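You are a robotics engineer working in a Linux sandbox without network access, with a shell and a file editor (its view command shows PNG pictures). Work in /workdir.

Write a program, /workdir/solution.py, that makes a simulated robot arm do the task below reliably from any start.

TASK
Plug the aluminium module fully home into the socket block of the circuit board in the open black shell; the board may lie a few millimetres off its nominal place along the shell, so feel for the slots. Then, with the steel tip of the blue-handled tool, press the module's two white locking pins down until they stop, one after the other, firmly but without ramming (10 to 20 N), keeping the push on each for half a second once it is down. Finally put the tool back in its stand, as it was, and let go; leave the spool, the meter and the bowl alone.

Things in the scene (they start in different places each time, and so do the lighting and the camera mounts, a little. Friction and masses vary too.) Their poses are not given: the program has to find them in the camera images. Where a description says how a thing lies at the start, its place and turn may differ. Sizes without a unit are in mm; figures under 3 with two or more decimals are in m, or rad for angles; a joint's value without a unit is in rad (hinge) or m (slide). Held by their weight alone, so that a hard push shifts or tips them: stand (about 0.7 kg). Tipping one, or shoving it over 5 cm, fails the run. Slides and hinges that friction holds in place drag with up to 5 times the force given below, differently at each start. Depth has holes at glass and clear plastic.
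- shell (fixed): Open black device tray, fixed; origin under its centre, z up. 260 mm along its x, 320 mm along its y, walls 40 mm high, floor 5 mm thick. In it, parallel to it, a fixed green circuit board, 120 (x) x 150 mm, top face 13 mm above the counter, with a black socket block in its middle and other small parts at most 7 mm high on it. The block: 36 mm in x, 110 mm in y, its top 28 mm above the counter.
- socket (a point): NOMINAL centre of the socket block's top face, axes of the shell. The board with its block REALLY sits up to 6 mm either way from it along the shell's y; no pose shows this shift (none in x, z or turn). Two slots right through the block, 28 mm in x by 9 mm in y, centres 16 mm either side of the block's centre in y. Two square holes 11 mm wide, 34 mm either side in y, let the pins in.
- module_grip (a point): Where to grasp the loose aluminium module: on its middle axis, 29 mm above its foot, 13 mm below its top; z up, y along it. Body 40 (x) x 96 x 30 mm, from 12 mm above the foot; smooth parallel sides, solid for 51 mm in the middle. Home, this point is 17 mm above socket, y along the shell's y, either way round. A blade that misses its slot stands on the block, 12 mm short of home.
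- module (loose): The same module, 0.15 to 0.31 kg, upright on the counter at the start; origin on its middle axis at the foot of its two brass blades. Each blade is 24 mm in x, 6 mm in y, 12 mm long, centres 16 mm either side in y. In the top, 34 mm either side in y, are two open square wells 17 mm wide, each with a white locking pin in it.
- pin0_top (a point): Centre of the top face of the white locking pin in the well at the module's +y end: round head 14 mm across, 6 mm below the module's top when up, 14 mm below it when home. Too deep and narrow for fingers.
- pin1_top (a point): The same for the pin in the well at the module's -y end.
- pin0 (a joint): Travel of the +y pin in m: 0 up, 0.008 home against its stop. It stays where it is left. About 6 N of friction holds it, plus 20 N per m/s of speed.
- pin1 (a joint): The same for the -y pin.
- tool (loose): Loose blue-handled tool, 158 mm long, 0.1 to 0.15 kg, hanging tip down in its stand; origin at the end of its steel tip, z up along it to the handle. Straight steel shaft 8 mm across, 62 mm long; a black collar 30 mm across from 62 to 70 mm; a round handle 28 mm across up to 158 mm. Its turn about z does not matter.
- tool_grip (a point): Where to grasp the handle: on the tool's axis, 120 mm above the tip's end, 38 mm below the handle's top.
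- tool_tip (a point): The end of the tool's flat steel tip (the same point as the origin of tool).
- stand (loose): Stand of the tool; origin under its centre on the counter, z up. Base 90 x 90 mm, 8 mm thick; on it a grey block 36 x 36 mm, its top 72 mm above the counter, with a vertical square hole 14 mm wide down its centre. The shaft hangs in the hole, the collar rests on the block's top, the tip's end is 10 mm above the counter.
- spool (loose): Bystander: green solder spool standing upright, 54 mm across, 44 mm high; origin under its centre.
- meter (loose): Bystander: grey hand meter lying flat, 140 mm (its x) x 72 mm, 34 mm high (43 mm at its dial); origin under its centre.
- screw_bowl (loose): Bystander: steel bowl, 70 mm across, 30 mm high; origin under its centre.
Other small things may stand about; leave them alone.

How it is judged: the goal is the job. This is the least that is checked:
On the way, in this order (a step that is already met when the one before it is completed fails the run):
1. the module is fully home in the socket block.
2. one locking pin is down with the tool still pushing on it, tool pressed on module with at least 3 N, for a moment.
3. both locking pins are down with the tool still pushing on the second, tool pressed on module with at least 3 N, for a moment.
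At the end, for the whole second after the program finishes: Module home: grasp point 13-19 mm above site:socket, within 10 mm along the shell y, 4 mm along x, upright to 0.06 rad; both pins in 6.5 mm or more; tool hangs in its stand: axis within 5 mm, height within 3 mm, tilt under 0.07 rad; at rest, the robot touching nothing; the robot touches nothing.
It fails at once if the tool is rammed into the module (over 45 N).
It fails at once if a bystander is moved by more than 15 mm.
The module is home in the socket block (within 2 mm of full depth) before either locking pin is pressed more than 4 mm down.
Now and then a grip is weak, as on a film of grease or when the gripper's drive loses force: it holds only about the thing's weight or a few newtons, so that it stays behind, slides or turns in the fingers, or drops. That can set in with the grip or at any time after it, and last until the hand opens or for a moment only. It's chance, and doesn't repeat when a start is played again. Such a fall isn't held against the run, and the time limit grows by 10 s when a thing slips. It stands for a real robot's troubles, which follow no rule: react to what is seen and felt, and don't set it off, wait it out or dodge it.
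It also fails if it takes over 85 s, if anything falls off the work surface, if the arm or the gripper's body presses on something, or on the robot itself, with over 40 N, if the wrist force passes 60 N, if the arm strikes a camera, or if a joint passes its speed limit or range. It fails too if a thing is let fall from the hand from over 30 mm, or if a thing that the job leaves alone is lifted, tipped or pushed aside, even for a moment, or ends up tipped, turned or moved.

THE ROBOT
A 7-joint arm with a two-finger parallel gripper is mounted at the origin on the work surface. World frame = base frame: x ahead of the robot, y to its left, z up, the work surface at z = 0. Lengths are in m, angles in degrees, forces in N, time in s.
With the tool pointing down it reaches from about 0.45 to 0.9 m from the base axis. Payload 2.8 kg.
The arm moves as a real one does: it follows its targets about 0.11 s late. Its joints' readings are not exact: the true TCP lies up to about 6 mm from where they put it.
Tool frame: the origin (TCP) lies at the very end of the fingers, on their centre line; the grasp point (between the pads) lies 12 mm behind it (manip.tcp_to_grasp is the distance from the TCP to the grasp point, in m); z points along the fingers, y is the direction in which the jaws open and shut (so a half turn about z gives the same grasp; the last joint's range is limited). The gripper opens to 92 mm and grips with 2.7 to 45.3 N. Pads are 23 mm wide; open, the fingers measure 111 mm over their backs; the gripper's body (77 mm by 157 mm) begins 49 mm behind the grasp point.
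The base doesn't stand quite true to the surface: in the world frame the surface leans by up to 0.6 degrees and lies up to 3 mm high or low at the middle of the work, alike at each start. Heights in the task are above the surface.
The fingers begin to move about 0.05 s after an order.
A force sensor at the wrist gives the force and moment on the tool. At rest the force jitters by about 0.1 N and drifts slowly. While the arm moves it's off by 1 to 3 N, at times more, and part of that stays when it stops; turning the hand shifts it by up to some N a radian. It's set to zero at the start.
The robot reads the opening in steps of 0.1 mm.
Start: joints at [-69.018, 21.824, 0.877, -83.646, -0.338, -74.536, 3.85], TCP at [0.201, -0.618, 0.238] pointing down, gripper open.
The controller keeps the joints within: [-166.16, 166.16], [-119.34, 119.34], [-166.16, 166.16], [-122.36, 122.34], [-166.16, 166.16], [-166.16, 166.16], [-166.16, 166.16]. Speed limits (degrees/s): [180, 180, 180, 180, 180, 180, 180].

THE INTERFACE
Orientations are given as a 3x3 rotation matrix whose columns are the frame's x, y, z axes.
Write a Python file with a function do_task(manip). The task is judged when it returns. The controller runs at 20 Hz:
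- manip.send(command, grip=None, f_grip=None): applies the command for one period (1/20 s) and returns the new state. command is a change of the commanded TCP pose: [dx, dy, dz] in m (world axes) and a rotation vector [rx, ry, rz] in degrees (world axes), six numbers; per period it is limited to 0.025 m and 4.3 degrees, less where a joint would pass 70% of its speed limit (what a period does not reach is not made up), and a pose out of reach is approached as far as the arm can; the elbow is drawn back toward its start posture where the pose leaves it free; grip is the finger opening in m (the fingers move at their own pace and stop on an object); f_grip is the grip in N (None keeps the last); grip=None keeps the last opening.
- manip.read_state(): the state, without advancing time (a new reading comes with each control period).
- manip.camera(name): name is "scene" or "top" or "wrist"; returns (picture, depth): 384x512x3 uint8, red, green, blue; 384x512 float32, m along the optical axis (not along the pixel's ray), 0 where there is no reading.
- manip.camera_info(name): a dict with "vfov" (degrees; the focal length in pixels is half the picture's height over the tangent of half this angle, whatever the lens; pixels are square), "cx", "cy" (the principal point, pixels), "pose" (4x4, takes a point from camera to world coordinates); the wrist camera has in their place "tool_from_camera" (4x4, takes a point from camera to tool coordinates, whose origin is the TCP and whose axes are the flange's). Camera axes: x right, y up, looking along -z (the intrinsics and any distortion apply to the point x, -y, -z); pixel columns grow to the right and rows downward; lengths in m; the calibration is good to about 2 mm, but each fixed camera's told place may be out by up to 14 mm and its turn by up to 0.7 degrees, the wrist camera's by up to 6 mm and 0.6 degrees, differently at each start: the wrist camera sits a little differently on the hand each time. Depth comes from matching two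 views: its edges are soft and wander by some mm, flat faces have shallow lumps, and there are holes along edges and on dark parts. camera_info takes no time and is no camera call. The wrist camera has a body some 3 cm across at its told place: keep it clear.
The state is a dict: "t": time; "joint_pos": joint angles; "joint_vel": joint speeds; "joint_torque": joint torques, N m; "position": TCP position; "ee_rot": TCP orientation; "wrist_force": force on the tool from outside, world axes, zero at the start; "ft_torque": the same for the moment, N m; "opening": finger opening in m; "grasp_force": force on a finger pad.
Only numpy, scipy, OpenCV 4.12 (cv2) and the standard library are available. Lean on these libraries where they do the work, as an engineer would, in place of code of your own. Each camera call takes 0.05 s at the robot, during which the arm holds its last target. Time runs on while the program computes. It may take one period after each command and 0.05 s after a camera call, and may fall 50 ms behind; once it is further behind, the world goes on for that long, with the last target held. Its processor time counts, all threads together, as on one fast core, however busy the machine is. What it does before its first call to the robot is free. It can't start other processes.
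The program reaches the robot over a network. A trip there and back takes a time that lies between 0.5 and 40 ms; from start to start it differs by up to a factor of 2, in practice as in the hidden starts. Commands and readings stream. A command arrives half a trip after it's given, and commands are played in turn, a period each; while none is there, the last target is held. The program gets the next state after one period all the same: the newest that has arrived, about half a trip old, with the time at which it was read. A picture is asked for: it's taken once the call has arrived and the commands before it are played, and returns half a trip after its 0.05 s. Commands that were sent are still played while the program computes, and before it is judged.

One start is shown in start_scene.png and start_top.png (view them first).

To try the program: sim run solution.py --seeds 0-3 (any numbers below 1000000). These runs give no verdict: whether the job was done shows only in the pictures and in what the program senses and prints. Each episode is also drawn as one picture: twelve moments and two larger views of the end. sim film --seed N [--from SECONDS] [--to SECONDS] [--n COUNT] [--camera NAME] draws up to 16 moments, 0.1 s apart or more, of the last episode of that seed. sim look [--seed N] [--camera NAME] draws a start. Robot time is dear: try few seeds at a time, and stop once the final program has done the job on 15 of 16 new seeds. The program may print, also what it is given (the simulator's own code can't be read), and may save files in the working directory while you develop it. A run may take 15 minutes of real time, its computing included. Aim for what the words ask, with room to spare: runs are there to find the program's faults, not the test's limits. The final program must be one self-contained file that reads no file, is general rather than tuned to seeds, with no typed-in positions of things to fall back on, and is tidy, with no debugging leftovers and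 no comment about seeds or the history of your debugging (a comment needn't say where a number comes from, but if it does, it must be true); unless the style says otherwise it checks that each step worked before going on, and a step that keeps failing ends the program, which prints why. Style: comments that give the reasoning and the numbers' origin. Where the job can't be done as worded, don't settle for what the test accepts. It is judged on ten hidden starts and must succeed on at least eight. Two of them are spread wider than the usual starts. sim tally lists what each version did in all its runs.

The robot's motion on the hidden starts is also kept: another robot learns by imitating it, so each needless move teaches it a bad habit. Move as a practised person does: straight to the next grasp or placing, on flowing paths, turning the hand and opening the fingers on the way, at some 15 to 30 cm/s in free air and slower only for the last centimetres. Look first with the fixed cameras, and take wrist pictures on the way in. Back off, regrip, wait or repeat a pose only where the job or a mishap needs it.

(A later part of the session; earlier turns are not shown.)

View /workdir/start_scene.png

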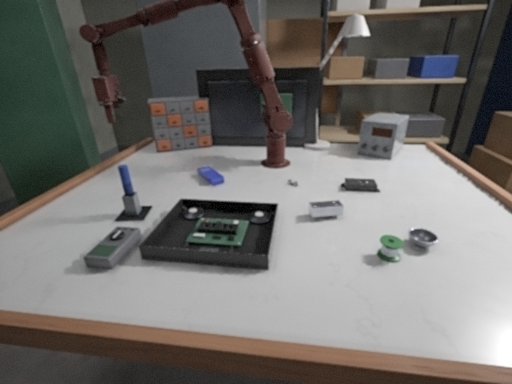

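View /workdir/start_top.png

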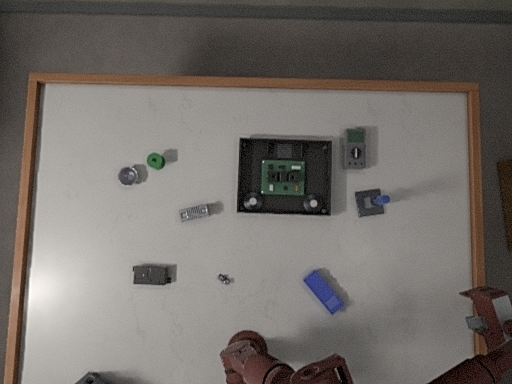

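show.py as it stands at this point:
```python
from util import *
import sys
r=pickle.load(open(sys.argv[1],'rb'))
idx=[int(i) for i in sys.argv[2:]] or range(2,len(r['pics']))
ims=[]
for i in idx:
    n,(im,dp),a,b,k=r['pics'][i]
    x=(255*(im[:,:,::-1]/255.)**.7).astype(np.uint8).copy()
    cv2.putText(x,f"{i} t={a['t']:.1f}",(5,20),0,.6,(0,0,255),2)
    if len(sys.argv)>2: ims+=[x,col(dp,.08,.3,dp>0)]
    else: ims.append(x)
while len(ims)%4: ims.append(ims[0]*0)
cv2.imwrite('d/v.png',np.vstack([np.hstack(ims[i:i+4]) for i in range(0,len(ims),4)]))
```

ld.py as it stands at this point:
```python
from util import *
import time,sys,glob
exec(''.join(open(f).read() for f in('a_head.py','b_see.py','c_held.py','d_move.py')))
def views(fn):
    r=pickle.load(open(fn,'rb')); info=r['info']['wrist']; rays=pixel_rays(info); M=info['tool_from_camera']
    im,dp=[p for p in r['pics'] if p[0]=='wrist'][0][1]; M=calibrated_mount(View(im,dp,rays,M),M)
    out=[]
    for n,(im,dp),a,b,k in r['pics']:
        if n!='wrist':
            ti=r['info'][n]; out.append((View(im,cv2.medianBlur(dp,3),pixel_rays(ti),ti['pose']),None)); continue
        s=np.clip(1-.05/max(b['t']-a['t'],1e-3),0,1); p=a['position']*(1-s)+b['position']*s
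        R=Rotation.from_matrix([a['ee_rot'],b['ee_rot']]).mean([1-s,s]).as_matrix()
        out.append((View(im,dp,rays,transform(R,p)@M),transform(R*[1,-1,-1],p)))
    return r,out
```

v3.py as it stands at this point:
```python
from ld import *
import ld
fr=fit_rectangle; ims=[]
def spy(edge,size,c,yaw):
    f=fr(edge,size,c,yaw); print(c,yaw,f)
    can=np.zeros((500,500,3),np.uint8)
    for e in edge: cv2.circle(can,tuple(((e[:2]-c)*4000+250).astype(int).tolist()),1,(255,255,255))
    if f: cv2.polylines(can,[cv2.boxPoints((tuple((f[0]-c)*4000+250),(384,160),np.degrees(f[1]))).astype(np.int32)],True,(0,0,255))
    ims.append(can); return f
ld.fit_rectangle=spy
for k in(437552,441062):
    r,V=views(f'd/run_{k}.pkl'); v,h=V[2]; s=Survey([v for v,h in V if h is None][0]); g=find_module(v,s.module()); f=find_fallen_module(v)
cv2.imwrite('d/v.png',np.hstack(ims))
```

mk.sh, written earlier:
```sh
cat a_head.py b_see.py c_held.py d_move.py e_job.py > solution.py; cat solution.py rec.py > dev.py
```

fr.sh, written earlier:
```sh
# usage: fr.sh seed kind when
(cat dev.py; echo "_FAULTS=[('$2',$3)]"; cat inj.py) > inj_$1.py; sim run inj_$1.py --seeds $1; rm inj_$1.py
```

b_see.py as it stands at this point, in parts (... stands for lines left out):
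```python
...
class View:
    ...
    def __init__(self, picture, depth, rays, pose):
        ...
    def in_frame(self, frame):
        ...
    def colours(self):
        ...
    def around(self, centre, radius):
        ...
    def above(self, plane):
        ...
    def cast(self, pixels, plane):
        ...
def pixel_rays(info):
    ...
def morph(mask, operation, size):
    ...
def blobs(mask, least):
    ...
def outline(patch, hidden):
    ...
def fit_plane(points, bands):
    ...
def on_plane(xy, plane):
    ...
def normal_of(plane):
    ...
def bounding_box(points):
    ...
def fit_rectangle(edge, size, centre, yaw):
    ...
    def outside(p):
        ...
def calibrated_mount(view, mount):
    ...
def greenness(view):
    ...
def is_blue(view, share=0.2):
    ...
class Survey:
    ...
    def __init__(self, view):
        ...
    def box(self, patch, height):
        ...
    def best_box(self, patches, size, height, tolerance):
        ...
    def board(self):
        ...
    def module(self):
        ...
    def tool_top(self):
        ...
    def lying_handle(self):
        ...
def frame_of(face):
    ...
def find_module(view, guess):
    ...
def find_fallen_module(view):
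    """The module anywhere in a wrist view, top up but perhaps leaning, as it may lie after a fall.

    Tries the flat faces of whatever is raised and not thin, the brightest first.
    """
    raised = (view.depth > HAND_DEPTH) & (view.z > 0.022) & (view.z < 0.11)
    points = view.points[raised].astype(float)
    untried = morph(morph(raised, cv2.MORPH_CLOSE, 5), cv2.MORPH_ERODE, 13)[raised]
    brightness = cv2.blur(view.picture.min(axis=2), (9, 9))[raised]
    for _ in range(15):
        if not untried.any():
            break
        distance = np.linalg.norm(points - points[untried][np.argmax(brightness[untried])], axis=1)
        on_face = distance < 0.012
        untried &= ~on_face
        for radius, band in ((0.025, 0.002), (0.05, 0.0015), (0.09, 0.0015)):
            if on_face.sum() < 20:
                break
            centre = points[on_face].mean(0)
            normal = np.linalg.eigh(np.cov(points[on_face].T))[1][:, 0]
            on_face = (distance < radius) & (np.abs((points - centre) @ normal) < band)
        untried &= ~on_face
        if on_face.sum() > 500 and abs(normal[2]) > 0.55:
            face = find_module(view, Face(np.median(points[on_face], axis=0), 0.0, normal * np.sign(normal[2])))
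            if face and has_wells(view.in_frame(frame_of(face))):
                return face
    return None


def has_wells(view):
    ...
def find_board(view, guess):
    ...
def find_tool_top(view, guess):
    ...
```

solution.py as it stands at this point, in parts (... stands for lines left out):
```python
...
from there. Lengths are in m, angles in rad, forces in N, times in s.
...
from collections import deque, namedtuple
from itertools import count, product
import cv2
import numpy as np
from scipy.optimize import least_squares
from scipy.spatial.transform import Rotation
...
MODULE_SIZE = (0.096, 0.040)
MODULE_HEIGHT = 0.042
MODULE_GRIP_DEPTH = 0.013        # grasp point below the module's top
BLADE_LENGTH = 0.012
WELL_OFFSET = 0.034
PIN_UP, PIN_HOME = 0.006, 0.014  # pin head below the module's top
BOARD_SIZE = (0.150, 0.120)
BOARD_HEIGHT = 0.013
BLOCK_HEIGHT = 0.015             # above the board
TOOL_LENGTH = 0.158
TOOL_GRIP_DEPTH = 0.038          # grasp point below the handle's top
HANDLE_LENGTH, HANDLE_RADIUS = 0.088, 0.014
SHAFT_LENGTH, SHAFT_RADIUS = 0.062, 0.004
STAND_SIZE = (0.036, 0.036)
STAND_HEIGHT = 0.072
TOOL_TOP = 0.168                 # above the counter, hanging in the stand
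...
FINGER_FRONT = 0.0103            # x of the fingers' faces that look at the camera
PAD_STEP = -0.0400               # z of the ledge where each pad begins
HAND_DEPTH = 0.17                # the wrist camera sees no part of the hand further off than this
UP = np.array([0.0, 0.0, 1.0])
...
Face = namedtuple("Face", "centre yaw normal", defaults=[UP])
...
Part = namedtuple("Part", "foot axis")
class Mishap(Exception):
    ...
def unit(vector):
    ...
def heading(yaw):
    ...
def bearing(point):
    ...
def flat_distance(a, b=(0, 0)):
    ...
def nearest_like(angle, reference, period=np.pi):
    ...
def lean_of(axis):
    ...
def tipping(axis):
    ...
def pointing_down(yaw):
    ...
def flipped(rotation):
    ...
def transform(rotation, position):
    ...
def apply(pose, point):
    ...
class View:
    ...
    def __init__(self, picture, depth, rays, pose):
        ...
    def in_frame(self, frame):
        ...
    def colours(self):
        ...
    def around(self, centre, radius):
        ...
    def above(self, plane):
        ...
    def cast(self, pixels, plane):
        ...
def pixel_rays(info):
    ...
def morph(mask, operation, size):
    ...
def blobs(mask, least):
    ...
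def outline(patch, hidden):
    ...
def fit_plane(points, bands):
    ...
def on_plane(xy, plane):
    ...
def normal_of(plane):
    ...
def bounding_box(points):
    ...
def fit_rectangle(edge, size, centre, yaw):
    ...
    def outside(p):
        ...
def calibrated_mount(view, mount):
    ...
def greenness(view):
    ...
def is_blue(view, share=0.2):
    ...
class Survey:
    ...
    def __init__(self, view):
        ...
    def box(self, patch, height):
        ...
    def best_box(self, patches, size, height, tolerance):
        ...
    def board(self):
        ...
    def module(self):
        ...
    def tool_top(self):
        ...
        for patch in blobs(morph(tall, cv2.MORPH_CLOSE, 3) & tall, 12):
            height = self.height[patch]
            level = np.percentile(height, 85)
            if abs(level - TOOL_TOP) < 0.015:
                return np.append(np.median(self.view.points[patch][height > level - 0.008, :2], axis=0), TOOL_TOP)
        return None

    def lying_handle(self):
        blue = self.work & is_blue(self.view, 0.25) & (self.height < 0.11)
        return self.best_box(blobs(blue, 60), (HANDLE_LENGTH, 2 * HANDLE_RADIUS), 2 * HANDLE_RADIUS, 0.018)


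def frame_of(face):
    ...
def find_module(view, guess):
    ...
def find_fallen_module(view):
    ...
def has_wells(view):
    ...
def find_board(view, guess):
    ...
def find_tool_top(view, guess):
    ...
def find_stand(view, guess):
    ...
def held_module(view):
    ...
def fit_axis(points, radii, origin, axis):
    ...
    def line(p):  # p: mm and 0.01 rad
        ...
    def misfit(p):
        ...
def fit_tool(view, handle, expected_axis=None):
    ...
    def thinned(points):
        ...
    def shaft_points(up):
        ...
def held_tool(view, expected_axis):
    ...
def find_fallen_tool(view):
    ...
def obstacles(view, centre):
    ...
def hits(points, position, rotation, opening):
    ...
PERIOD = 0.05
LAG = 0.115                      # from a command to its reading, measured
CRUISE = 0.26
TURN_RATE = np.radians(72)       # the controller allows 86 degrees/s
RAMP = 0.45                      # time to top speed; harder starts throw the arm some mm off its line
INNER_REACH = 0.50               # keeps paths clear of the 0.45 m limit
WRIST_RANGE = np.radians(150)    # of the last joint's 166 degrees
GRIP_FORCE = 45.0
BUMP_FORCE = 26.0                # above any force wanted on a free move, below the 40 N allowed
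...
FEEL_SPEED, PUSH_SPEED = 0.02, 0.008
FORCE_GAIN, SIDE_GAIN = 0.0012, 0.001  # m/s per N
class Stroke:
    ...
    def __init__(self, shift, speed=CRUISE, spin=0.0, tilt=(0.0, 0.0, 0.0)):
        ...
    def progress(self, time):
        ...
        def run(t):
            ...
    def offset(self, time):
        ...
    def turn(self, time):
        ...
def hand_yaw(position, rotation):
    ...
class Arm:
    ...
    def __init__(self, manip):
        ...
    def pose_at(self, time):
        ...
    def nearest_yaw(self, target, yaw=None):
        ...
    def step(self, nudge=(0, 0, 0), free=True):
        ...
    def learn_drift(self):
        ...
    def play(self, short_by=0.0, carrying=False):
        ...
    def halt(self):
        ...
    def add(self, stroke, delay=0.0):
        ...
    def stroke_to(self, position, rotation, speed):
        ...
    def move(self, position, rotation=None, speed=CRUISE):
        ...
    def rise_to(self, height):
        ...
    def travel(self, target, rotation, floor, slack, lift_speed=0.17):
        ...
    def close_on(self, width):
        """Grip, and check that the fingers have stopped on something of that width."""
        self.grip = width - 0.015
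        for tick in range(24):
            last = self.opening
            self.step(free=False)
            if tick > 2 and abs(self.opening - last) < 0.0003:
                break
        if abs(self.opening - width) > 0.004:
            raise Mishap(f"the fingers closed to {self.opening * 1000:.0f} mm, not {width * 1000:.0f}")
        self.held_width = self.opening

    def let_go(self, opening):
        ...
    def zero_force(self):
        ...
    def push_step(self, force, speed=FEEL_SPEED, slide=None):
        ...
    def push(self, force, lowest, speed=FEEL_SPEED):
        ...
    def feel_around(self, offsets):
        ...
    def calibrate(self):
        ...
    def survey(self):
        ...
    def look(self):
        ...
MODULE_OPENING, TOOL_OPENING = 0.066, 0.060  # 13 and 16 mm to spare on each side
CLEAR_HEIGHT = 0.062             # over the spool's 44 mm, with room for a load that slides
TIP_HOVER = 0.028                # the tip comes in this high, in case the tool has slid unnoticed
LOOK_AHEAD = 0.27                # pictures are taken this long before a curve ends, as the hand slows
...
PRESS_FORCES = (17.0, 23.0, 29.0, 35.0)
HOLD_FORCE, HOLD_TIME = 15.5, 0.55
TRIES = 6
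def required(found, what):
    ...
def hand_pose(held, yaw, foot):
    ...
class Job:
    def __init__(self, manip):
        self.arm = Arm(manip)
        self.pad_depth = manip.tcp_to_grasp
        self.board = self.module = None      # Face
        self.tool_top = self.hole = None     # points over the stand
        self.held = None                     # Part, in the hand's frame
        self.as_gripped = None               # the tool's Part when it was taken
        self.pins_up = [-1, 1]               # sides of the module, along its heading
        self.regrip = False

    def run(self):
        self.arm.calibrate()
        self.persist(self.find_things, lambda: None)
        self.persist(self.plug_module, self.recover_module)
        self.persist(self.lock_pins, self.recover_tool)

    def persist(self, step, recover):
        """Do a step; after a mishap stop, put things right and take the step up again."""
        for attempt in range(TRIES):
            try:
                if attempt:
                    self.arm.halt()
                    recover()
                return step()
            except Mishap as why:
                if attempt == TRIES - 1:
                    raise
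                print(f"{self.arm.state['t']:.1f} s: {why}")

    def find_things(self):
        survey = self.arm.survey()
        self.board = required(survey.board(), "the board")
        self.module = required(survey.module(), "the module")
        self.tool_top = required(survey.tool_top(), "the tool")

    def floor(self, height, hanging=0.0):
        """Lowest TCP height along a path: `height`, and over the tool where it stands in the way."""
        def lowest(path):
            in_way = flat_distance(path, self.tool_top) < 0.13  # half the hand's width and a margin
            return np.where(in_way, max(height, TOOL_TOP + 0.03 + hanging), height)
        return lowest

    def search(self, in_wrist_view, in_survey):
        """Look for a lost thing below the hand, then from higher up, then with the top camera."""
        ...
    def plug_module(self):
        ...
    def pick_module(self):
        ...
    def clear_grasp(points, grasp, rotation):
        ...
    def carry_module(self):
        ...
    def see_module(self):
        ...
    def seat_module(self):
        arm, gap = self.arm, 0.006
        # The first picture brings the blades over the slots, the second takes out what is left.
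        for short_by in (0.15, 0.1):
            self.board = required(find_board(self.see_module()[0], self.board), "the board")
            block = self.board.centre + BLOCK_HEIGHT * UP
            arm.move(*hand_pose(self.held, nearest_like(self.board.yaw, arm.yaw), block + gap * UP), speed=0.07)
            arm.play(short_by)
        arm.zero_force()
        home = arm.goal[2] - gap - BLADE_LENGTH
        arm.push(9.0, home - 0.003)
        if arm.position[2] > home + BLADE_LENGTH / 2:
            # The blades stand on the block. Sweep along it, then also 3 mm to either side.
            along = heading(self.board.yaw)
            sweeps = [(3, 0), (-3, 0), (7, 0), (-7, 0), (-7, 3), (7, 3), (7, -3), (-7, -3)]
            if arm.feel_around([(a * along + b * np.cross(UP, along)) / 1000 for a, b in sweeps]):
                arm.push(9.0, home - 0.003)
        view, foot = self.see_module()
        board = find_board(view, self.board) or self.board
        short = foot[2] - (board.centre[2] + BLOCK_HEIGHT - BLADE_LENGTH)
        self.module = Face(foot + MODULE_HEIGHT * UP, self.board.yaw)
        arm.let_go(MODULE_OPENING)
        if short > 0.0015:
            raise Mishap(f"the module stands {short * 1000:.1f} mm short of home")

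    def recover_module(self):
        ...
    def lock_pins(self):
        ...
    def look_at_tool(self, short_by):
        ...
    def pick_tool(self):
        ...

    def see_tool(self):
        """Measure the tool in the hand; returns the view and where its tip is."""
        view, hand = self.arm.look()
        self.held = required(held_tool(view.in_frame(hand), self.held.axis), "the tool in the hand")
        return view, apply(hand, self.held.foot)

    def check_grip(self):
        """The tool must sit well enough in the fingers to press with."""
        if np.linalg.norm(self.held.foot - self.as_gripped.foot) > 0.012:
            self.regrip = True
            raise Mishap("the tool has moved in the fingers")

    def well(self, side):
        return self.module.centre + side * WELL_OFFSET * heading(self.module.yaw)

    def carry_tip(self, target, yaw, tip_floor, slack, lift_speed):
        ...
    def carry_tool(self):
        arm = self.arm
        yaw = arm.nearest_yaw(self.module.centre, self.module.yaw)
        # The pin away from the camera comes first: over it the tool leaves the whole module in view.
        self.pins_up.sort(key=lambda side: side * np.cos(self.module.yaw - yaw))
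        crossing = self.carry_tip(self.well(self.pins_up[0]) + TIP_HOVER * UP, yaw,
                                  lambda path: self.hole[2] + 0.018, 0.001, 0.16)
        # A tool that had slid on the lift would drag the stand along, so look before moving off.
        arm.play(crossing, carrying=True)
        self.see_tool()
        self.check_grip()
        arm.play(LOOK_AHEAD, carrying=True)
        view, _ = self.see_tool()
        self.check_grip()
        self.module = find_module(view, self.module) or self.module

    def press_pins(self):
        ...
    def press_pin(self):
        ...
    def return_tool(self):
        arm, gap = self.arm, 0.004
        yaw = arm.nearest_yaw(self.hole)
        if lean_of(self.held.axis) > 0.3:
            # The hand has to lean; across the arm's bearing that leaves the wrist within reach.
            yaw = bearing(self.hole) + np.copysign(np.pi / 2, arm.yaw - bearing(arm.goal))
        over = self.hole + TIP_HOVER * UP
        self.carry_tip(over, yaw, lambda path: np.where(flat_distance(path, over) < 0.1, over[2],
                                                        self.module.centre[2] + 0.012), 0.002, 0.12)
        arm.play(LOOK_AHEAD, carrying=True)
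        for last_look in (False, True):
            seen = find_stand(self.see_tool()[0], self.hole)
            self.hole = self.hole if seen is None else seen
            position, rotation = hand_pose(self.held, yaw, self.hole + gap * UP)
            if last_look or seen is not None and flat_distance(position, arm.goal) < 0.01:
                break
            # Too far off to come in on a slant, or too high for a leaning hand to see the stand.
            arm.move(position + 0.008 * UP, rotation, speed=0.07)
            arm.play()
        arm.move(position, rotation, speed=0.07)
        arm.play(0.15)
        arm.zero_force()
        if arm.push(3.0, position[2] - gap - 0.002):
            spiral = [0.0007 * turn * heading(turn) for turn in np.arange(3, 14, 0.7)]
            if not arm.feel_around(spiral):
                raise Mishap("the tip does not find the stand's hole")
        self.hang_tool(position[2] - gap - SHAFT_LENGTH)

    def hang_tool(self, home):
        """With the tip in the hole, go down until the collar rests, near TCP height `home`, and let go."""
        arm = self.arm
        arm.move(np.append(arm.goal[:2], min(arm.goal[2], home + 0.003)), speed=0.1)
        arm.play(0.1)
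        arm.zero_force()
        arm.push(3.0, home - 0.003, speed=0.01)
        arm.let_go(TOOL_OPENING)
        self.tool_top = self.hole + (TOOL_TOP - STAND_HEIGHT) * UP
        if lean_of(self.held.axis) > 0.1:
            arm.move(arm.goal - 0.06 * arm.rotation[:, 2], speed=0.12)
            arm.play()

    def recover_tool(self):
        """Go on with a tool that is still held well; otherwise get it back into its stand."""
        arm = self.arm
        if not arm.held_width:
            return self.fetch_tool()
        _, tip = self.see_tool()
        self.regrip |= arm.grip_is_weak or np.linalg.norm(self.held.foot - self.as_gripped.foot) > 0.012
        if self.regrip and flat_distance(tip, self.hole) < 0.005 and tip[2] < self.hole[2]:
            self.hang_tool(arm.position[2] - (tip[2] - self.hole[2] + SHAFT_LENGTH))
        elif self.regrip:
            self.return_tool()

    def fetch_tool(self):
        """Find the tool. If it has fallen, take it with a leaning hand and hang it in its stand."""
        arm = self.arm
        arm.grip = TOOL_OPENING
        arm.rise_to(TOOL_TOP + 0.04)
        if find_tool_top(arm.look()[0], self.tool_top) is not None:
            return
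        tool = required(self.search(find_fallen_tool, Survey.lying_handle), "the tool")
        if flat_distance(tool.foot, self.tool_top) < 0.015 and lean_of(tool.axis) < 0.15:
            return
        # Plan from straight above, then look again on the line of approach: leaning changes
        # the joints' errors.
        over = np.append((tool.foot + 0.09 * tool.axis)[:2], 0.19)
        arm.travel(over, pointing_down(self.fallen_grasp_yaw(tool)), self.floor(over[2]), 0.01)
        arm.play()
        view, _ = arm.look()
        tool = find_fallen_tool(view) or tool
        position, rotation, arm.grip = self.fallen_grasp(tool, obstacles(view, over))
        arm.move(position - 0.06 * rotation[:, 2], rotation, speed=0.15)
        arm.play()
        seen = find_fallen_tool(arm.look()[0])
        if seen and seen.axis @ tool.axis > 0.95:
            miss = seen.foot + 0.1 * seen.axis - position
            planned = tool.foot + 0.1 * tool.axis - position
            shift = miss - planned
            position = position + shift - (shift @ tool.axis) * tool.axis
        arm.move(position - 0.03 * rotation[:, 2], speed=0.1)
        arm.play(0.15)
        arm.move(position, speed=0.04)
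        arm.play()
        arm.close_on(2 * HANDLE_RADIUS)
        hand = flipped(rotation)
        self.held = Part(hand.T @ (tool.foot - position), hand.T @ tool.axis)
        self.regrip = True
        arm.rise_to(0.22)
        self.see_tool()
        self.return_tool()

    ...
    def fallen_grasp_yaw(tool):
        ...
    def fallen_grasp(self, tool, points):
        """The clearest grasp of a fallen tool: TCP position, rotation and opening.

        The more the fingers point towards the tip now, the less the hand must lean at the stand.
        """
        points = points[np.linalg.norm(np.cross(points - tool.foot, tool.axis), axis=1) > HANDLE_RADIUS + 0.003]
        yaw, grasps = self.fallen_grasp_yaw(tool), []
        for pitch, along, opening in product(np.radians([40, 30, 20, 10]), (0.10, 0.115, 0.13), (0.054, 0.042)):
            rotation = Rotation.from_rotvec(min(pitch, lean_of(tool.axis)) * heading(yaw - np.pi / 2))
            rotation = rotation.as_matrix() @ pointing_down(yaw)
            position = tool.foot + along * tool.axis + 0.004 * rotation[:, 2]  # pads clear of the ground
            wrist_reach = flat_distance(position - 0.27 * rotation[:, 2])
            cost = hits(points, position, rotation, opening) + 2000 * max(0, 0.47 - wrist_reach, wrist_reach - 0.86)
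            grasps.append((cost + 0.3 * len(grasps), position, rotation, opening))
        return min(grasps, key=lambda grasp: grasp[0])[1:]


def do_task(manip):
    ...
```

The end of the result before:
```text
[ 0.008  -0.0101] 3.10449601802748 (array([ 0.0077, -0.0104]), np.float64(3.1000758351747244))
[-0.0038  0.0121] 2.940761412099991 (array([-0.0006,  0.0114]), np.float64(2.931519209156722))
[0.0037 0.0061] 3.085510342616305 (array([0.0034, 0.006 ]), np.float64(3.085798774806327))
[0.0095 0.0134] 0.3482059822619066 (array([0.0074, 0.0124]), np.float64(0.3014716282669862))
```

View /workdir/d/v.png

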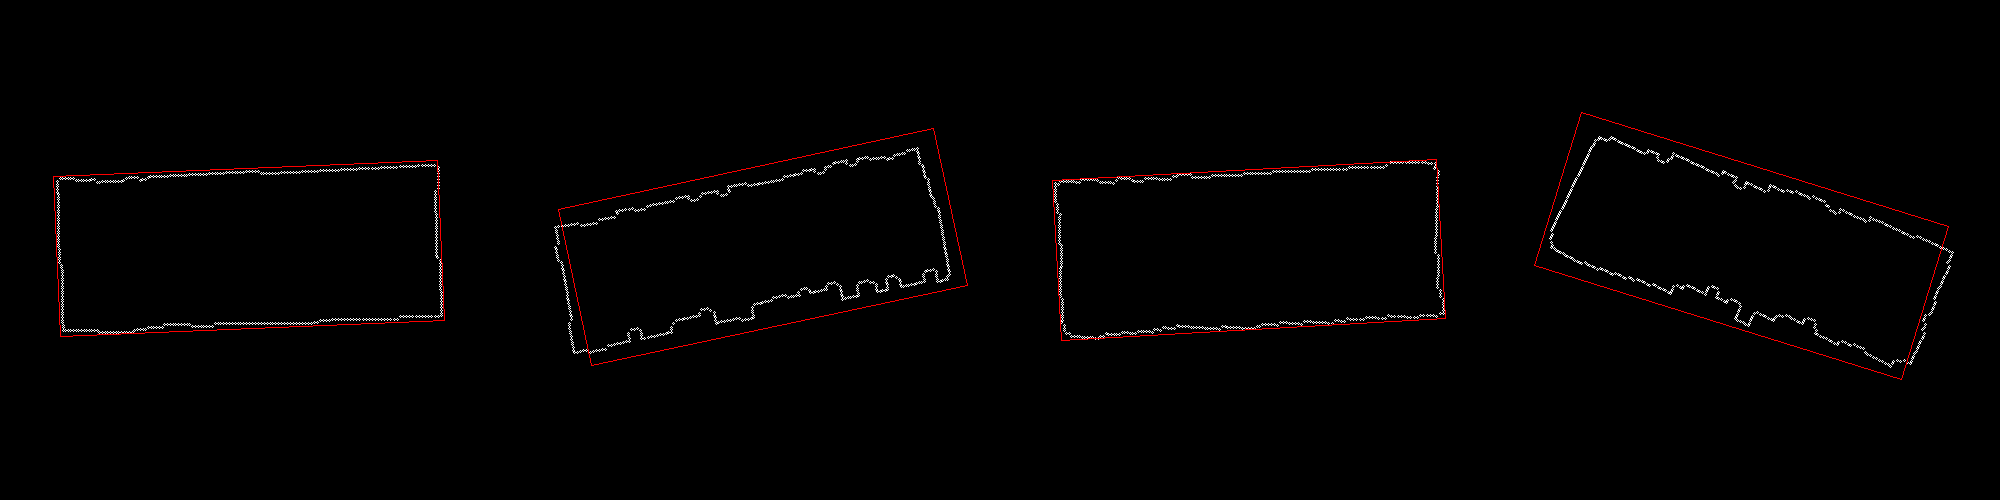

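```bash
cd /workdir; python3 - <<'E'
s=open('b_see.py').read()
s=s.replace('''            if face and has_wells(''','''            face = face and find_module(view, face)  # once more, now in the right plane
            if face and has_wells(''')
s=s.replace("((0.025, 0.002), (0.05, 0.0015), (0.09, 0.0015))","((0.025, 0.003), (0.04, 0.003), (0.06, 0.002), (0.09, 0.002), (0.09, 0.0015))")
open('b_see.py','w').write(s)
E
sh mk.sh; sh fr.sh 18 dropM 1.0;  sh fr.sh 20 dropM 1.4; sh fr.sh 21 dropM 0.7; sh fr.sh 22 dropM 1.7; sh fr.sh 23 dropT 1.3; sh fr.sh 24 dropT 2.2
```

```text
seed 18: ran (48.52 s)
  peaks (forces smoothed over 0.04 s; joint_speed as a share of its limit): {'wrist_N': 17.27, 'joint_speed': 0.43}
  printed:
    5.0 s: the grip gave way
    5.2 s: cannot see the module in the hand
    5.5 s: it slipped out of the fingers
    23.1 s: the tool slides through the fingers
    32.0 s: the grip gave way
    saved 428593
    push9 True over-lowest 3.7 t13.3 | push17 False over-lowest -0.1 t23.1 | push3 False over-lowest -0.1 t26.7 | push3 True over-lowest 3.3 t28.2 | push17 True over-lowest 4.6 t36.3 | push17 True over-lowest 5.0 t40.7 | push3 False over-lowest -0.2 t44.4 | push3 True over-lowest 3.3 t45.9
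seed 18 drawn, picture: /workdir/pics/film_37_18.png
1 run
seed 20: ran (14.42 s, 0.68 s of it while the program computed)
  peaks (forces smoothed over 0.04 s; joint_speed as a share of its limit): {'wrist_N': 3.24, 'joint_speed': 0.14}
  printed:
    7.3 s: the grip gave way
    7.9 s: it slipped out of the fingers
    10.2 s: cannot see the module with its top up
    11.1 s: cannot see the module with its top up
    12.0 s: cannot see the module with its top up
    Giving up: cannot see the module with its top up
    saved 448899
seed 20 drawn, picture: /workdir/pics/film_38_20.png
1 run
seed 21: ran (35.58 s, 0.05 s of it while the program computed)
  peaks (forces smoothed over 0.04 s; joint_speed as a share of its limit): {'wrist_N': 17.13, 'joint_speed': 0.22}
  printed:
    6.1 s: the grip gave way
    6.4 s: cannot see the module in the hand
    6.7 s: it slipped out of the fingers
    saved 447820
    push9 True over-lowest 3.5 t13.8 | push17 True over-lowest 4.7 t23.5 | push17 True over-lowest 4.6 t27.9 | push3 False over-lowest -0.2 t31.4 | push3 True over-lowest 3.3 t33.0
seed 21 drawn, picture: /workdir/pics/film_39_21.png
1 run
seed 22: ran (36.09 s, 0.05 s of it while the program computed)
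  peaks (forces smoothed over 0.04 s; joint_speed as a share of its limit): {'wrist_N': 17.97, 'joint_speed': 0.47}
  printed:
    4.8 s: the grip gave way
    5.1 s: cannot see the module in the hand
    5.5 s: it slipped out of the fingers
    saved 405389
    push9 True over-lowest 3.4 t14.4 | push17 True over-lowest 4.5 t24.0 | push17 True over-lowest 4.3 t28.2 | push3 False over-lowest -0.0 t32.0 | push3 True over-lowest 3.5 t33.4
seed 22 drawn, picture: /workdir/pics/film_40_22.png
1 run
seed 23: ran (53.55 s, 0.05 s of it while the program computed)
  peaks (forces smoothed over 0.04 s; joint_speed as a share of its limit): {'wrist_N': 17.15, 'joint_speed': 0.54}
  printed:
    4.9 s: the grip gave way
    14.3 s: the grip gave way
    14.8 s: it slipped out of the fingers
    saved 432411
    push9 True over-lowest 3.5 t8.5 | push3 True over-lowest 1.6 t26.7 | push3 True over-lowest 3.1 t30.4 | push17 True over-lowest 5.1 t40.8 | push17 True over-lowest 4.9 t45.0 | push3 False over-lowest -0.1 t49.4 | push3 True over-lowest 3.6 t50.8
seed 23 drawn, picture: /workdir/pics/film_41_23.png
1 run
seed 24: ran (69.77 s, 0.07 s of it while the program computed)
  peaks (forces smoothed over 0.04 s; joint_speed as a share of its limit): {'wrist_N': 17.59, 'joint_speed': 0.56}
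  printed:
    3.7 s: the grip gave way
    18.5 s: the grip gave way
    19.1 s: it slipped out of the fingers
    43.5 s: the tool slides through the fingers
    saved 436927
    push9 True over-lowest 2.6 t11.8 | push3 False over-lowest -0.5 t31.4 | push3 True over-lowest 9.3 t32.5 | push17 False over-lowest -0.2 t43.5 | push3 False over-lowest -0.3 t47.6 | push3 True over-lowest 2.6 t49.1 | push17 True over-lowest 3.9 t57.2 | push17 True over-lowest 4.3 t61.4 | push3 False over-lowest -0.1 t65.6 | push3 True over-lowest 2.9 t67.1
seed 24 drawn, picture: /workdir/pics/film_42_24.png
1 run
```

```bash
cd /workdir; cp d/run_448899.pkl d/drop20.pkl; python3 show.py d/run_448899.pkl 3 4; cp d/v.png d/v2.png; python3 show.py d/run_432411.pkl 13 14 15 16; cp d/v.png d/v3.png; python3 show.py d/run_436927.pkl 14 15 16 17;python3 -c "
import cv2,numpy as np;cv2.imwrite('d/v.png',np.vstack([cv2.imread('d/v2.png'),cv2.imread('d/v3.png'),cv2.imread('d/v.png')]))"
cat > v3.py <<'E'
from ld import *
for k in(432411,436927):
    r,V=views(f'd/run_{k}.pkl'); t0=Survey([v for v,h in V if h is None][0]).tool_top()
    for i,((v,h),p) in enumerate(zip(V,r['pics'])):
        if h is None or flat_distance(h[:3,3],t0)>.12 : continue
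        if p[2]['grasp_force']<1: print(k,i,round(p[2]['t'],1),'top',find_tool_top(v,t0)); continue
        T=held_tool(v.in_frame(h),h[2,:3]); print(k,i,round(p[2]['t'],1),T,apply(h,T.foot),find_stand(v,t0-.096*UP))
E
python3 v3.py
```

View /workdir/d/v.png

```text
432411 7 11.3 top [0.3667 0.418  0.1665]
432411 8 13.7 Part(foot=array([-0.0056, -0.0016, -0.1062]), axis=array([-0.0019,  0.0122,  0.9999])) [0.3664 0.4246 0.0765] [0.3644 0.422  0.0703]
432411 9 14.6 top None
432411 10 15.4 top None
432411 11 15.6 top None
432411 12 17.7 top None
432411 13 19.2 top None
432411 14 23.1 Part(foot=array([-0.0949, -0.0001,  0.0209]), axis=array([ 0.9853,  0.0009, -0.1706])) [0.2259 0.3269 0.2241] [0.3618 0.42   0.0693]
432411 15 24.9 Part(foot=array([ 0.1325,  0.0001, -0.0184]), axis=array([-0.9852, -0.0011,  0.1714])) [0.3775 0.4062 0.0976] None
432411 16 25.7 Part(foot=array([ 0.1324,  0.0003, -0.0185]), axis=array([-0.9851, -0.0027,  0.1719])) [0.3659 0.4187 0.0827] None
432411 17 33.2 top [0.3656 0.4186 0.1667]
432411 18 35.6 Part(foot=array([-0.0045, -0.001 , -0.1059]), axis=array([0.0076, 0.0085, 0.9999])) [0.3624 0.4212 0.077 ] [0.3627 0.4222 0.0701]
432411 22 48.3 Part(foot=array([-0.0045, -0.0006, -0.1058]), axis=array([0.0079, 0.0047, 1.    ])) [0.3717 0.4061 0.1014] [0.3647 0.4211 0.0706]
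432411 23 52.1 top [0.3662 0.4192 0.1665]
436927 9 14.7 top [0.3617 0.3868 0.1668]
436927 10 17.1 Part(foot=array([ 0.0002,  0.0006, -0.1076]), axis=array([-0.0168, -0.0044,  0.9998])) [0.3628 0.3872 0.076 ] [0.3623 0.3859 0.0716]
436927 17 29.8 Part(foot=array([0.1012, 0.0007, 0.0056]), axis=array([-0.9999, -0.0062, -0.013 ])) [0.3596 0.3862 0.1135] None
436927 18 30.5 Part(foot=array([0.1011, 0.0006, 0.0056]), axis=array([-0.9999, -0.0043, -0.0133])) [0.3613 0.387  0.0831] None
436927 19 35.7 top [0.3609 0.3854 0.1671]
436927 20 38.1 Part(foot=array([-0.0012,  0.0012, -0.1067]), axis=array([-0.0107, -0.0099,  0.9999])) [0.361  0.3839 0.0767] [0.3598 0.3857 0.0708]
436927 23 46.5 Part(foot=array([-0.0012,  0.0009, -0.0984]), axis=array([-0.0134, -0.0072,  0.9999])) [0.3703 0.3746 0.0998] [0.3596 0.3854 0.071 ]
436927 24 50.1 top [0.3611 0.3862 0.1665]
436927 25 52.4 Part(foot=array([-0.0008,  0.0016, -0.1076]), axis=array([-0.0059, -0.0123,  0.9999])) [0.3599 0.3868 0.0757] [0.3596 0.3867 0.0716]
436927 29 64.4 Part(foot=array([-0.0012,  0.0017, -0.1076]), axis=array([-0.0029, -0.0132,  0.9999])) [0.3685 0.3759 0.1004] [0.3591 0.3863 0.071 ]
436927 30 68.3 top [0.361  0.3875 0.1667]
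```

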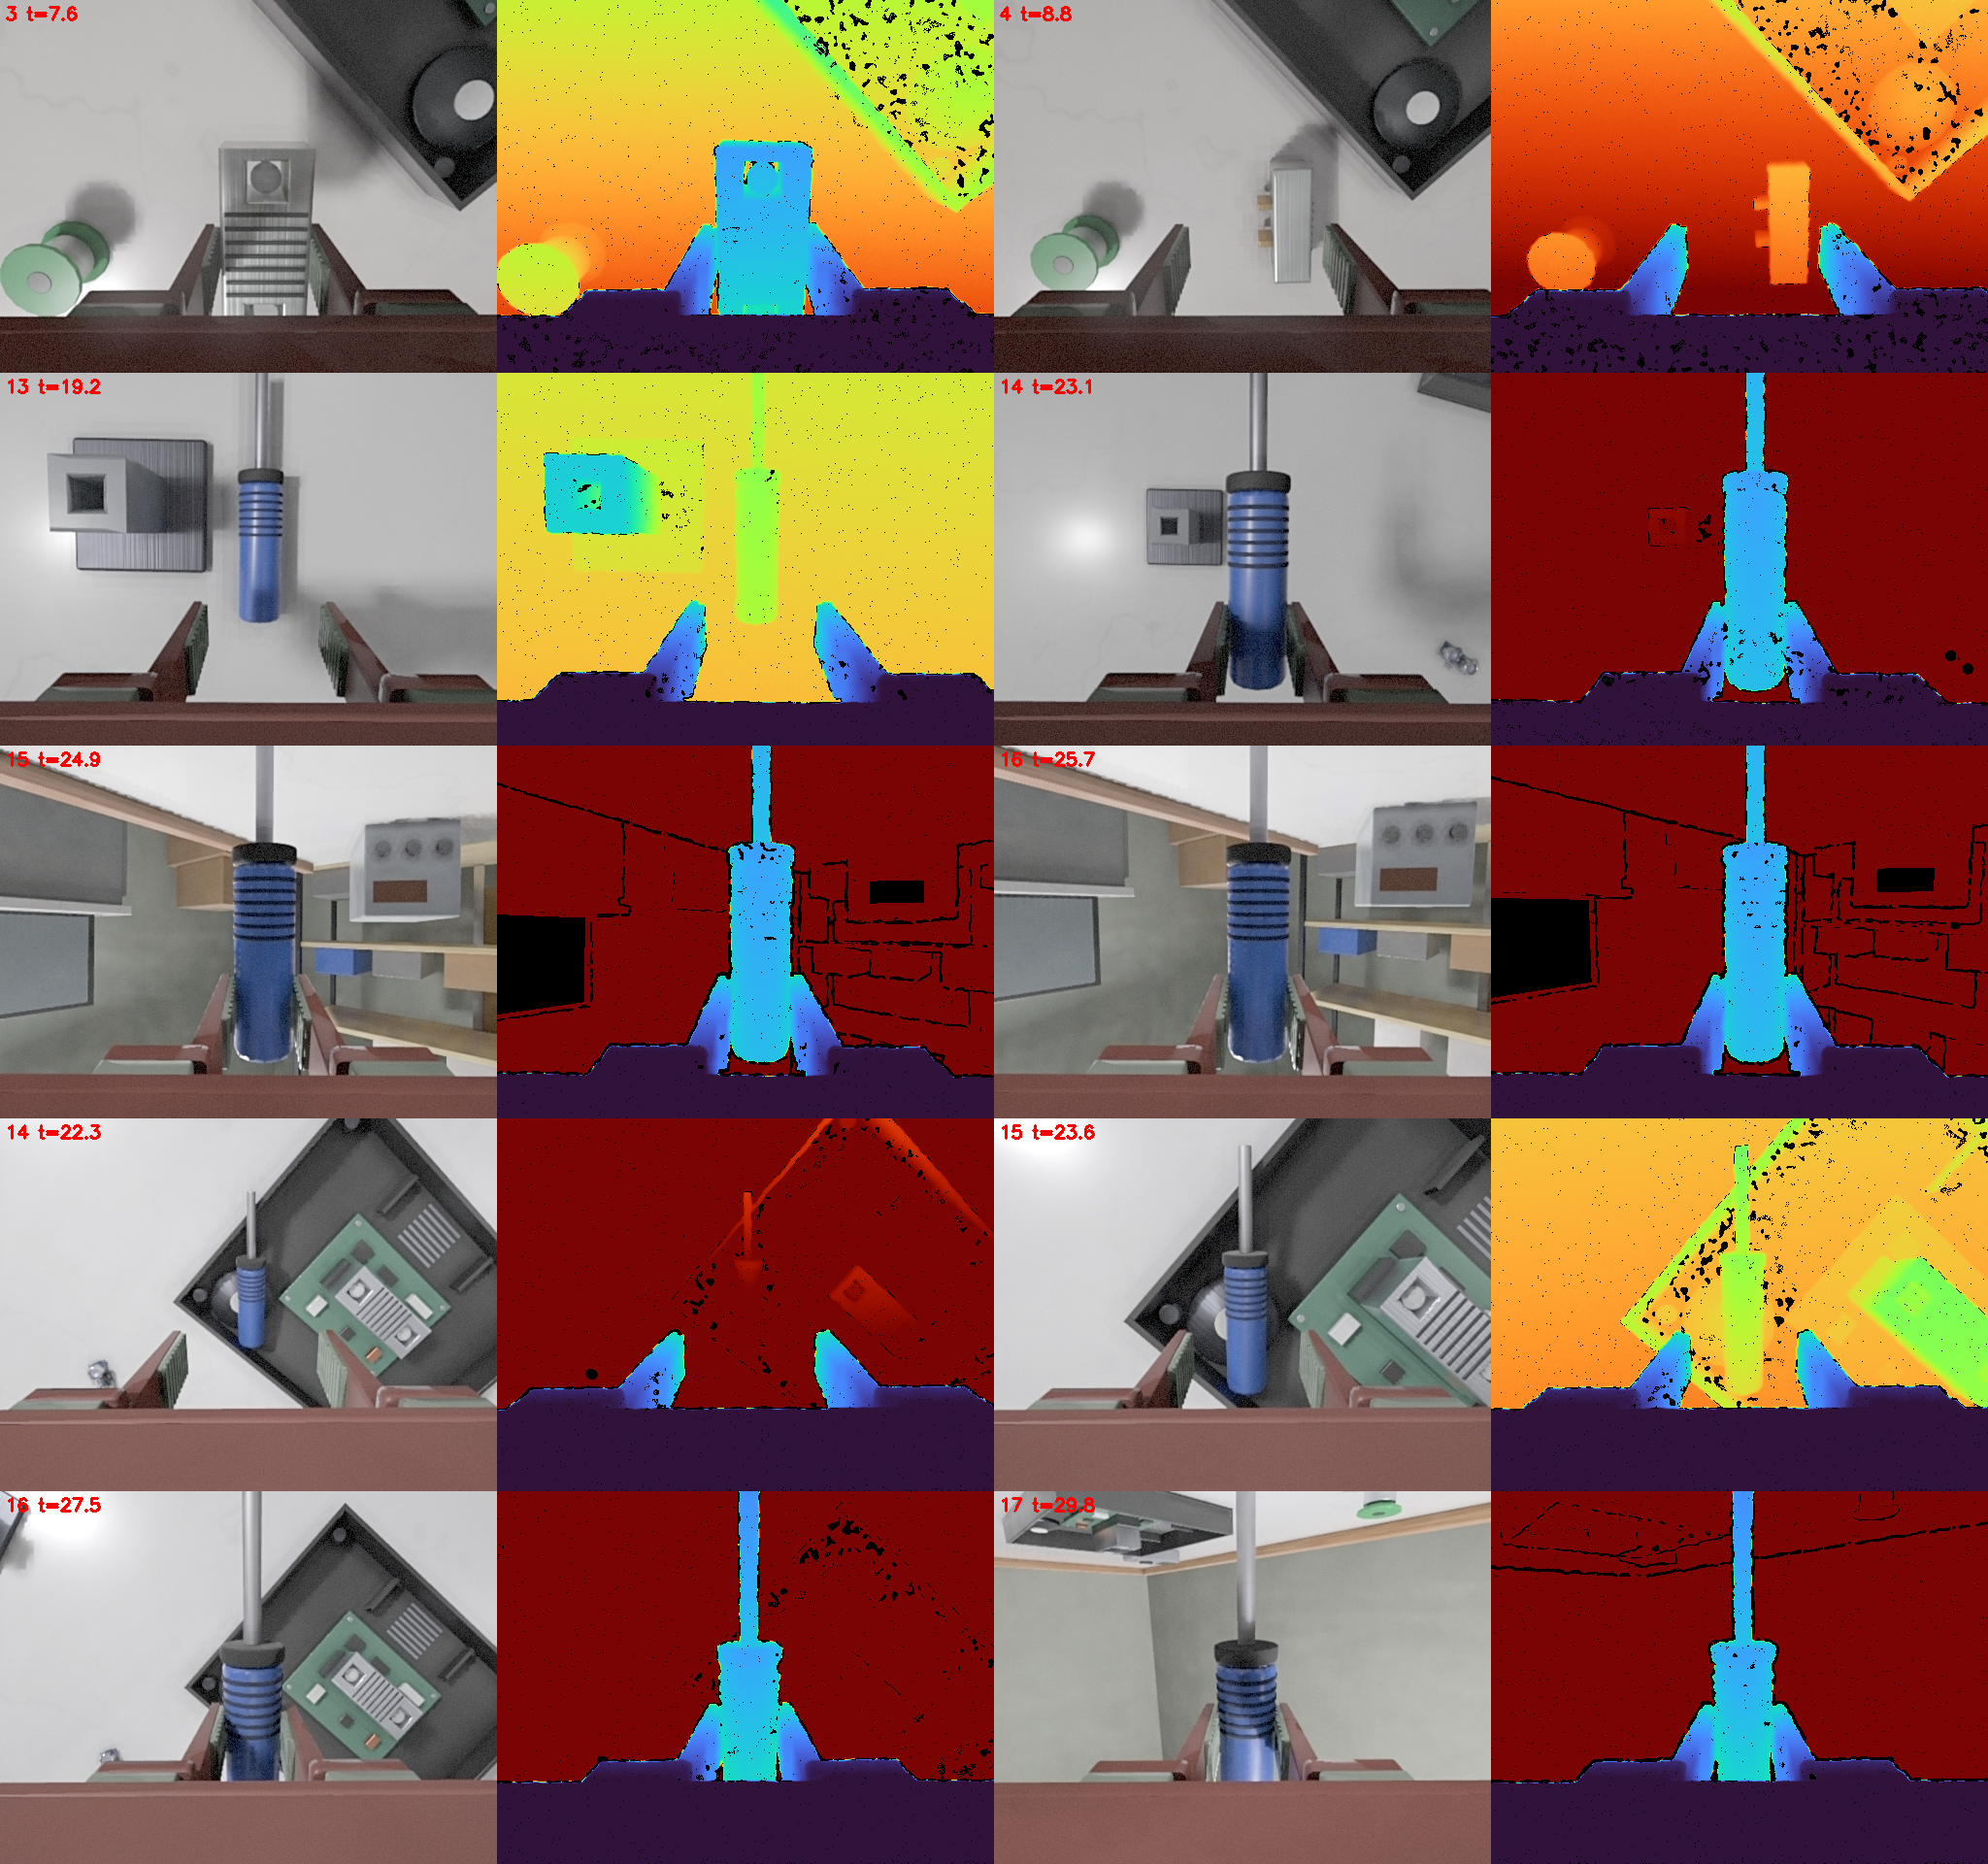

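```bash
cd /workdir; python3 - <<'E'
s=open('e_job.py').read()
a=s.index('    def persist'); b=s.index('    def floor')
s=s[:a]+'''    def persist(self, step, recover):
        """Do a step; after a mishap stop, put things right and take the step up again."""
        reasons = []
        while True:
            try:
                if reasons:
                    self.arm.halt()
                    recover()
                return step()
            except Mishap as why:
                reasons.append(str(why))
                if reasons.count(str(why)) == TRIES:
                    raise
                print(f"{self.arm.state['t']:.1f} s: {why}")

    def find_things(self):
        survey = self.arm.survey()
        self.board = required(survey.board(), "the board")
        self.module = required(survey.module(), "the module")
        self.tool_top = required(survey.tool_top(), "the tool")
        self.round_stand = survey.things_round(self.tool_top)

'''+s[b:]
s=s.replace('TRIES = 6','TRIES = 4                        # the same mishap this often ends the program')
s=s.replace('''f"the module stands {short * 1000:.1f} mm short of home"''','"the module is not fully home"')
s=s.replace('''        self.pins_up = [-1, 1] ''','''        self.round_stand = None              # points of other things, from the stand's foot
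        self.pins_up = [-1, 1] ''')
s=s.replace('''        self.see_tool()
        self.check_grip()
        arm.play(LOOK_AHEAD''','''        self.see_stand()
        self.check_grip()
        arm.play(LOOK_AHEAD''')
s=s.replace('''    def check_grip(self):
        """The tool must sit well enough in the fingers to press with."""
        if np.linalg.norm(self.held.foot - self.as_gripped.foot) > 0.012:
''','''    def see_stand(self):
        """Measure the tool in the hand and, if it is in view, the stand's hole."""
        hole = find_stand(self.see_tool()[0], self.hole)
        if hole is not None:
            self.hole = hole
        return hole is not None

    def tool_has_moved(self):
        return np.linalg.norm(self.held.foot - self.as_gripped.foot) > 0.012

    def check_grip(self):
        """The tool must sit well enough in the fingers to press with."""
        if self.tool_has_moved():
''')
s=s.replace("arm.grip_is_weak or np.linalg.norm(self.held.foot - self.as_gripped.foot) > 0.012","arm.grip_is_weak or self.tool_has_moved()")
s=s.replace('''            seen = find_stand(self.see_tool()[0], self.hole)
            self.hole = self.hole if seen is None else seen
''','''            seen = self.see_stand()
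''').replace("if last_look or seen is not None and flat_distance(position, arm.goal) < 0.01:","if last_look or (seen and flat_distance(position, arm.goal) < 0.01):")
s=s.replace('''        yaw = arm.nearest_yaw(self.hole)
        if lean_of(self.held.axis) > 0.3:
            # The hand has to lean; across the arm's bearing that leaves the wrist within reach.
            yaw = bearing(self.hole) + np.copysign(np.pi / 2, arm.yaw - bearing(arm.goal))
''','''        yaw = self.leaning_yaw() if lean_of(self.held.axis) > 0.3 else arm.nearest_yaw(self.hole)
''')
s=s.replace('''    def hang_tool''','''    def leaning_yaw(self):
        """A leaning hand keeps the wrist within reach across the arm's bearing; take the clearer side."""
        def cost(yaw):
            tip = (STAND_HEIGHT - SHAFT_LENGTH) * UP
            return hits(self.round_stand, *hand_pose(self.held, yaw, tip), TOOL_OPENING) + abs(yaw - self.arm.yaw)
        return min(bearing(self.hole) + np.radians([-90, 90]), key=cost)

    def hang_tool''')
s=s.replace('''            cost = hits(points, position, rotation, opening) + 2000 * max(0, 0.47 - wrist_reach, wrist_reach - 0.86)
            grasps.append((cost + 0.3 * len(grasps), position, rotation, opening))
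''','''            camera_at_stand = (position + rotation @ self.arm.mount[:3, 3] - tool.foot) @ tool.axis
            cost = (hits(points, position, rotation, opening)
                    + 2000 * max(0.0, 0.45 - wrist_reach, wrist_reach - 0.88)
                    + 2000 * max(0.0, CLEAR_HEIGHT - camera_at_stand)
                    + 0.3 * len(grasps))  # of equals the first
            grasps.append((cost, position, rotation, opening))
''')
s=s.replace('''            miss = seen.foot + 0.1 * seen.axis - position
            planned = tool.foot + 0.1 * tool.axis - position
            shift = miss - planned
''','''            shift = seen.foot - tool.foot + 0.11 * (seen.axis - tool.axis)  # of the handle's middle
''')
open('e_job.py','w').write(s)
s=open('d_move.py').read()
s=s.replace('''f"the fingers closed to {self.opening * 1000:.0f} mm, not {width * 1000:.0f}"''','"the fingers did not close on the right width"')
open('d_move.py','w').write(s)
s=open('b_see.py').read()
s=s.replace('''    def lying_handle''','''    def things_round(self, place):
        """The raised points near `place` but off the stand's own base, measured from the counter there."""
        near = self.work & (self.height > 0.015) & self.view.around(place, 0.35) & ~self.view.around(place, 0.07)
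        return np.column_stack([self.view.points[near][:, :2] - place[:2], self.height[near]])

    def lying_handle''')
open('b_see.py','w').write(s)
E
sh mk.sh
cat > sv.py <<'E'

def do_task(m):
    a=Arm(m); M=a.mount.copy(); a.calibrate(); s=a.survey(); b,mo,t=s.board(),s.module(),s.tool_top()
    pic=s.view.picture
    import pickle; pickle.dump((pic,s.view.depth,a.top_pose,m.camera_info('top')),open('d/top_%.0f.pkl'%(a.top_pose[:3,3]@[1e6,3e5,1e4]),'wb'))
    print(b and (b.centre[:2].round(2).tolist(),round(np.degrees(b.yaw))),mo and mo.centre[:2].round(2).tolist(),t if t is None else t[:2].round(2).tolist(),((a.mount-M)[:3,3]*1e3).round(1),int(pic.mean()))
E
cat solution.py sv.py > dev2.py; sim run dev2.py --seeds 100-139 | grep '^    ' 
```

```bash
cd /workdir; (cat dev.py; cat <<'E'
_fb = find_board
def find_board(v, g):
    f = _fb(v, g); return f and f._replace(centre=f.centre + .0045*heading(f.yaw))
PRESS_FORCES = (5.0, 17.0)
E
) > t1.py; sim run t1.py --seeds 25; (cat dev.py; cat <<'E'
_fb = find_board
def find_board(v, g):
    f = _fb(v, g); return f and f._replace(centre=f.centre - .003*heading(f.yaw)+.0033*heading(f.yaw+np.pi/2))
_fs = find_stand
def find_stand(v, g):
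    f = _fs(v, g); return None if f is None else f + [.001, -.0055, 0]
E
) > t2.py; sim run t2.py --seeds 26
```

```text
    ([0.62, -0.04], 78) [0.53, -0.42] [0.5, 0.23] [2.6 0.6 0.3] 110
    ([0.5, -0.01], 93) [0.45, 0.32] [0.53, -0.33] [ 1.1 -0.3  1.6] 111
    ([0.5, -0.03], 86) [0.43, 0.4] [0.39, -0.26] [-3.5  1.  -5.6] 98
    ([0.68, -0.08], 100) [0.42, 0.24] [0.41, -0.17] [ 1.4 -2.5 -0.9] 111
    ([0.53, 0.11], 80) [0.46, 0.4] [0.36, -0.35] [1.7 1.7 1.3] 105
    ([0.53, -0.02], 90) [0.53, -0.34] [0.41, 0.34] [-2.3 -5.1  0.6] 98
    ([0.66, -0.13], 88) [0.54, 0.22] [0.39, -0.29] [-1.5 -0.7  1.5] 97
    ([0.5, -0.11], 95) [0.52, 0.39] [0.38, -0.38] [-0.8 -1.5 -3.1] 101
    ([0.61, -0.1], 86) [0.4, 0.23] [0.37, -0.31] [ 2.9  0.7 -3.2] 96
    ([0.67, -0.09], 86) [0.39, -0.3] [0.45, 0.37] [-2.6 -5.3  0.5] 110
    ([0.52, 0.05], 90) [0.42, 0.3] [0.54, -0.4] [ 2.3 -0.   2.6] 98
    ([0.57, -0.03], 93) [0.41, 0.24] [0.55, -0.41] [ 0.6 -1.   0.5] 111
    ([0.66, 0.15], 79) [0.4, 0.21] [0.56, -0.33] [-1.9 -3.2  0.6] 98
    ([0.68, -0.02], 92) [0.37, 0.24] [0.47, -0.24] [-6.  -0.2 -0.6] 105
    ([0.48, -0.04], 96) [0.34, 0.37] [0.32, -0.28] [ 0.8 -0.1 -3.5] 95
    ([0.62, -0.08], 98) [0.4, 0.26] [0.36, -0.35] [-3.4  0.3 -6.5] 97
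    ([0.43, 0.14], 101) [0.5, -0.23] [0.41, 0.39] [-6.   3.1 -1.2] 112
    ([0.48, 0.1], 86) [0.56, -0.37] [0.54, 0.37] [-3.2 -0.  -5.9] 112
    ([0.65, 0.04], 82) [0.48, -0.2] [0.39, 0.4] [-2.1  2.2 -2.1] 96
    ([0.59, -0.07], 81) [0.51, -0.28] [0.46, 0.25] [ 4.6 -1.4  2.1] 103
    ([0.53, -0.12], 94) [0.44, -0.39] [0.5, 0.32] [-1.8  2.9 -2.2] 113
    ([0.56, 0.05], 92) [0.38, 0.38] [0.41, -0.29] [-4.7 -3.6  1.7] 101
    ([0.49, 0.04], 83) [0.39, 0.34] [0.36, -0.24] [ 0.7 -1.  -3.8] 94
    ([0.67, 0.01], 83) [0.41, -0.21] [0.54, 0.32] [-0.2  0.7  1.7] 100
    ([0.66, 0.09], 96) [0.56, -0.18] [0.59, 0.36] [ 2.7 -0.2 -2.6] 96
    ([0.61, 0.03], 82) [0.42, -0.2] [0.44, 0.39] [-1.7 -2.2  0.4] 98
    ([0.51, -0.06], 103) [0.52, -0.29] [0.42, 0.36] [ 0.2  2.3 -0.9] 102
    ([0.52, 0.01], 100) [0.5, -0.29] [0.49, 0.39] [ 0.5  1.6 -2.6] 99
    ([0.62, 0.06], 90) [0.39, -0.32] [0.42, 0.21] [-5.4 -3.3 -0.3] 106
    ([0.61, 0.01], 100) [0.58, -0.25] [0.56, 0.24] [ 1.2  2.5 -2.8] 106
    ([0.67, 0.04], 88) [0.49, -0.3] [0.43, 0.39] [ 1.8 -5.  -1.6] 103
    ([0.66, 0.0], 81) [0.44, -0.36] [0.41, 0.23] [-3.6  2.3 -1.6] 98
    ([0.62, 0.01], 99) [0.49, 0.29] [0.55, -0.37] [-1.7 -2.3  1.4] 108
    ([0.55, -0.09], 89) [0.47, 0.25] [0.44, -0.34] [-4.7  0.2  1.8] 114
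    ([0.48, 0.03], 97) [0.47, 0.31] [0.36, -0.3] [-4.3  4.1 -2.9] 113
    ([0.6, 0.08], 103) [0.36, 0.3] [0.47, -0.42] [-0.1  1.9 -5.4] 94
    ([0.47, 0.06], 87) [0.48, -0.24] [0.41, 0.4] [-2.9  4.8 -3. ] 113
    ([0.59, 0.07], 93) [0.36, -0.41] [0.35, 0.24] [-6.4 -1.9 -1.2] 99
    ([0.61, 0.02], 102) [0.43, -0.31] [0.43, 0.25] [-3.7  7.   0.3] 100
    ([0.6, -0.02], 79) [0.57, 0.22] [0.54, -0.25] [1.9 1.9 1.7] 107
```

```text
seed 25: ran (34.67 s)
  peaks (forces smoothed over 0.04 s; joint_speed as a share of its limit): {'wrist_N': 17.18, 'joint_speed': 0.21}
  printed:
    saved 412073
    push9 True over-lowest 15.3 t9.6 | push9 True over-lowest 3.4 t13.4 | push5 True over-lowest 13.2 t20.9 | push17 True over-lowest 5.2 t22.6 | push5 True over-lowest 13.3 t25.1 | push17 True over-lowest 5.0 t27.3 | push3 False over-lowest -0.9 t30.6 | push3 True over-lowest 3.8 t32.0
seed 25 drawn, picture: /workdir/pics/film_83_25.png
1 run
seed 26: ran (35.78 s)
  peaks (forces smoothed over 0.04 s; joint_speed as a share of its limit): {'wrist_N': 17.41, 'joint_speed': 0.52}
  printed:
    4.0 s: the grip gave way
    saved 444340
    push9 True over-lowest 3.5 t12.0 | push17 True over-lowest 5.0 t21.3 | push17 True over-lowest 4.9 t25.7 | push3 True over-lowest 2.0 t29.7 | push3 True over-lowest 3.7 t33.1
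seed 26 drawn, picture: /workdir/pics/film_84_26.png
1 run
```

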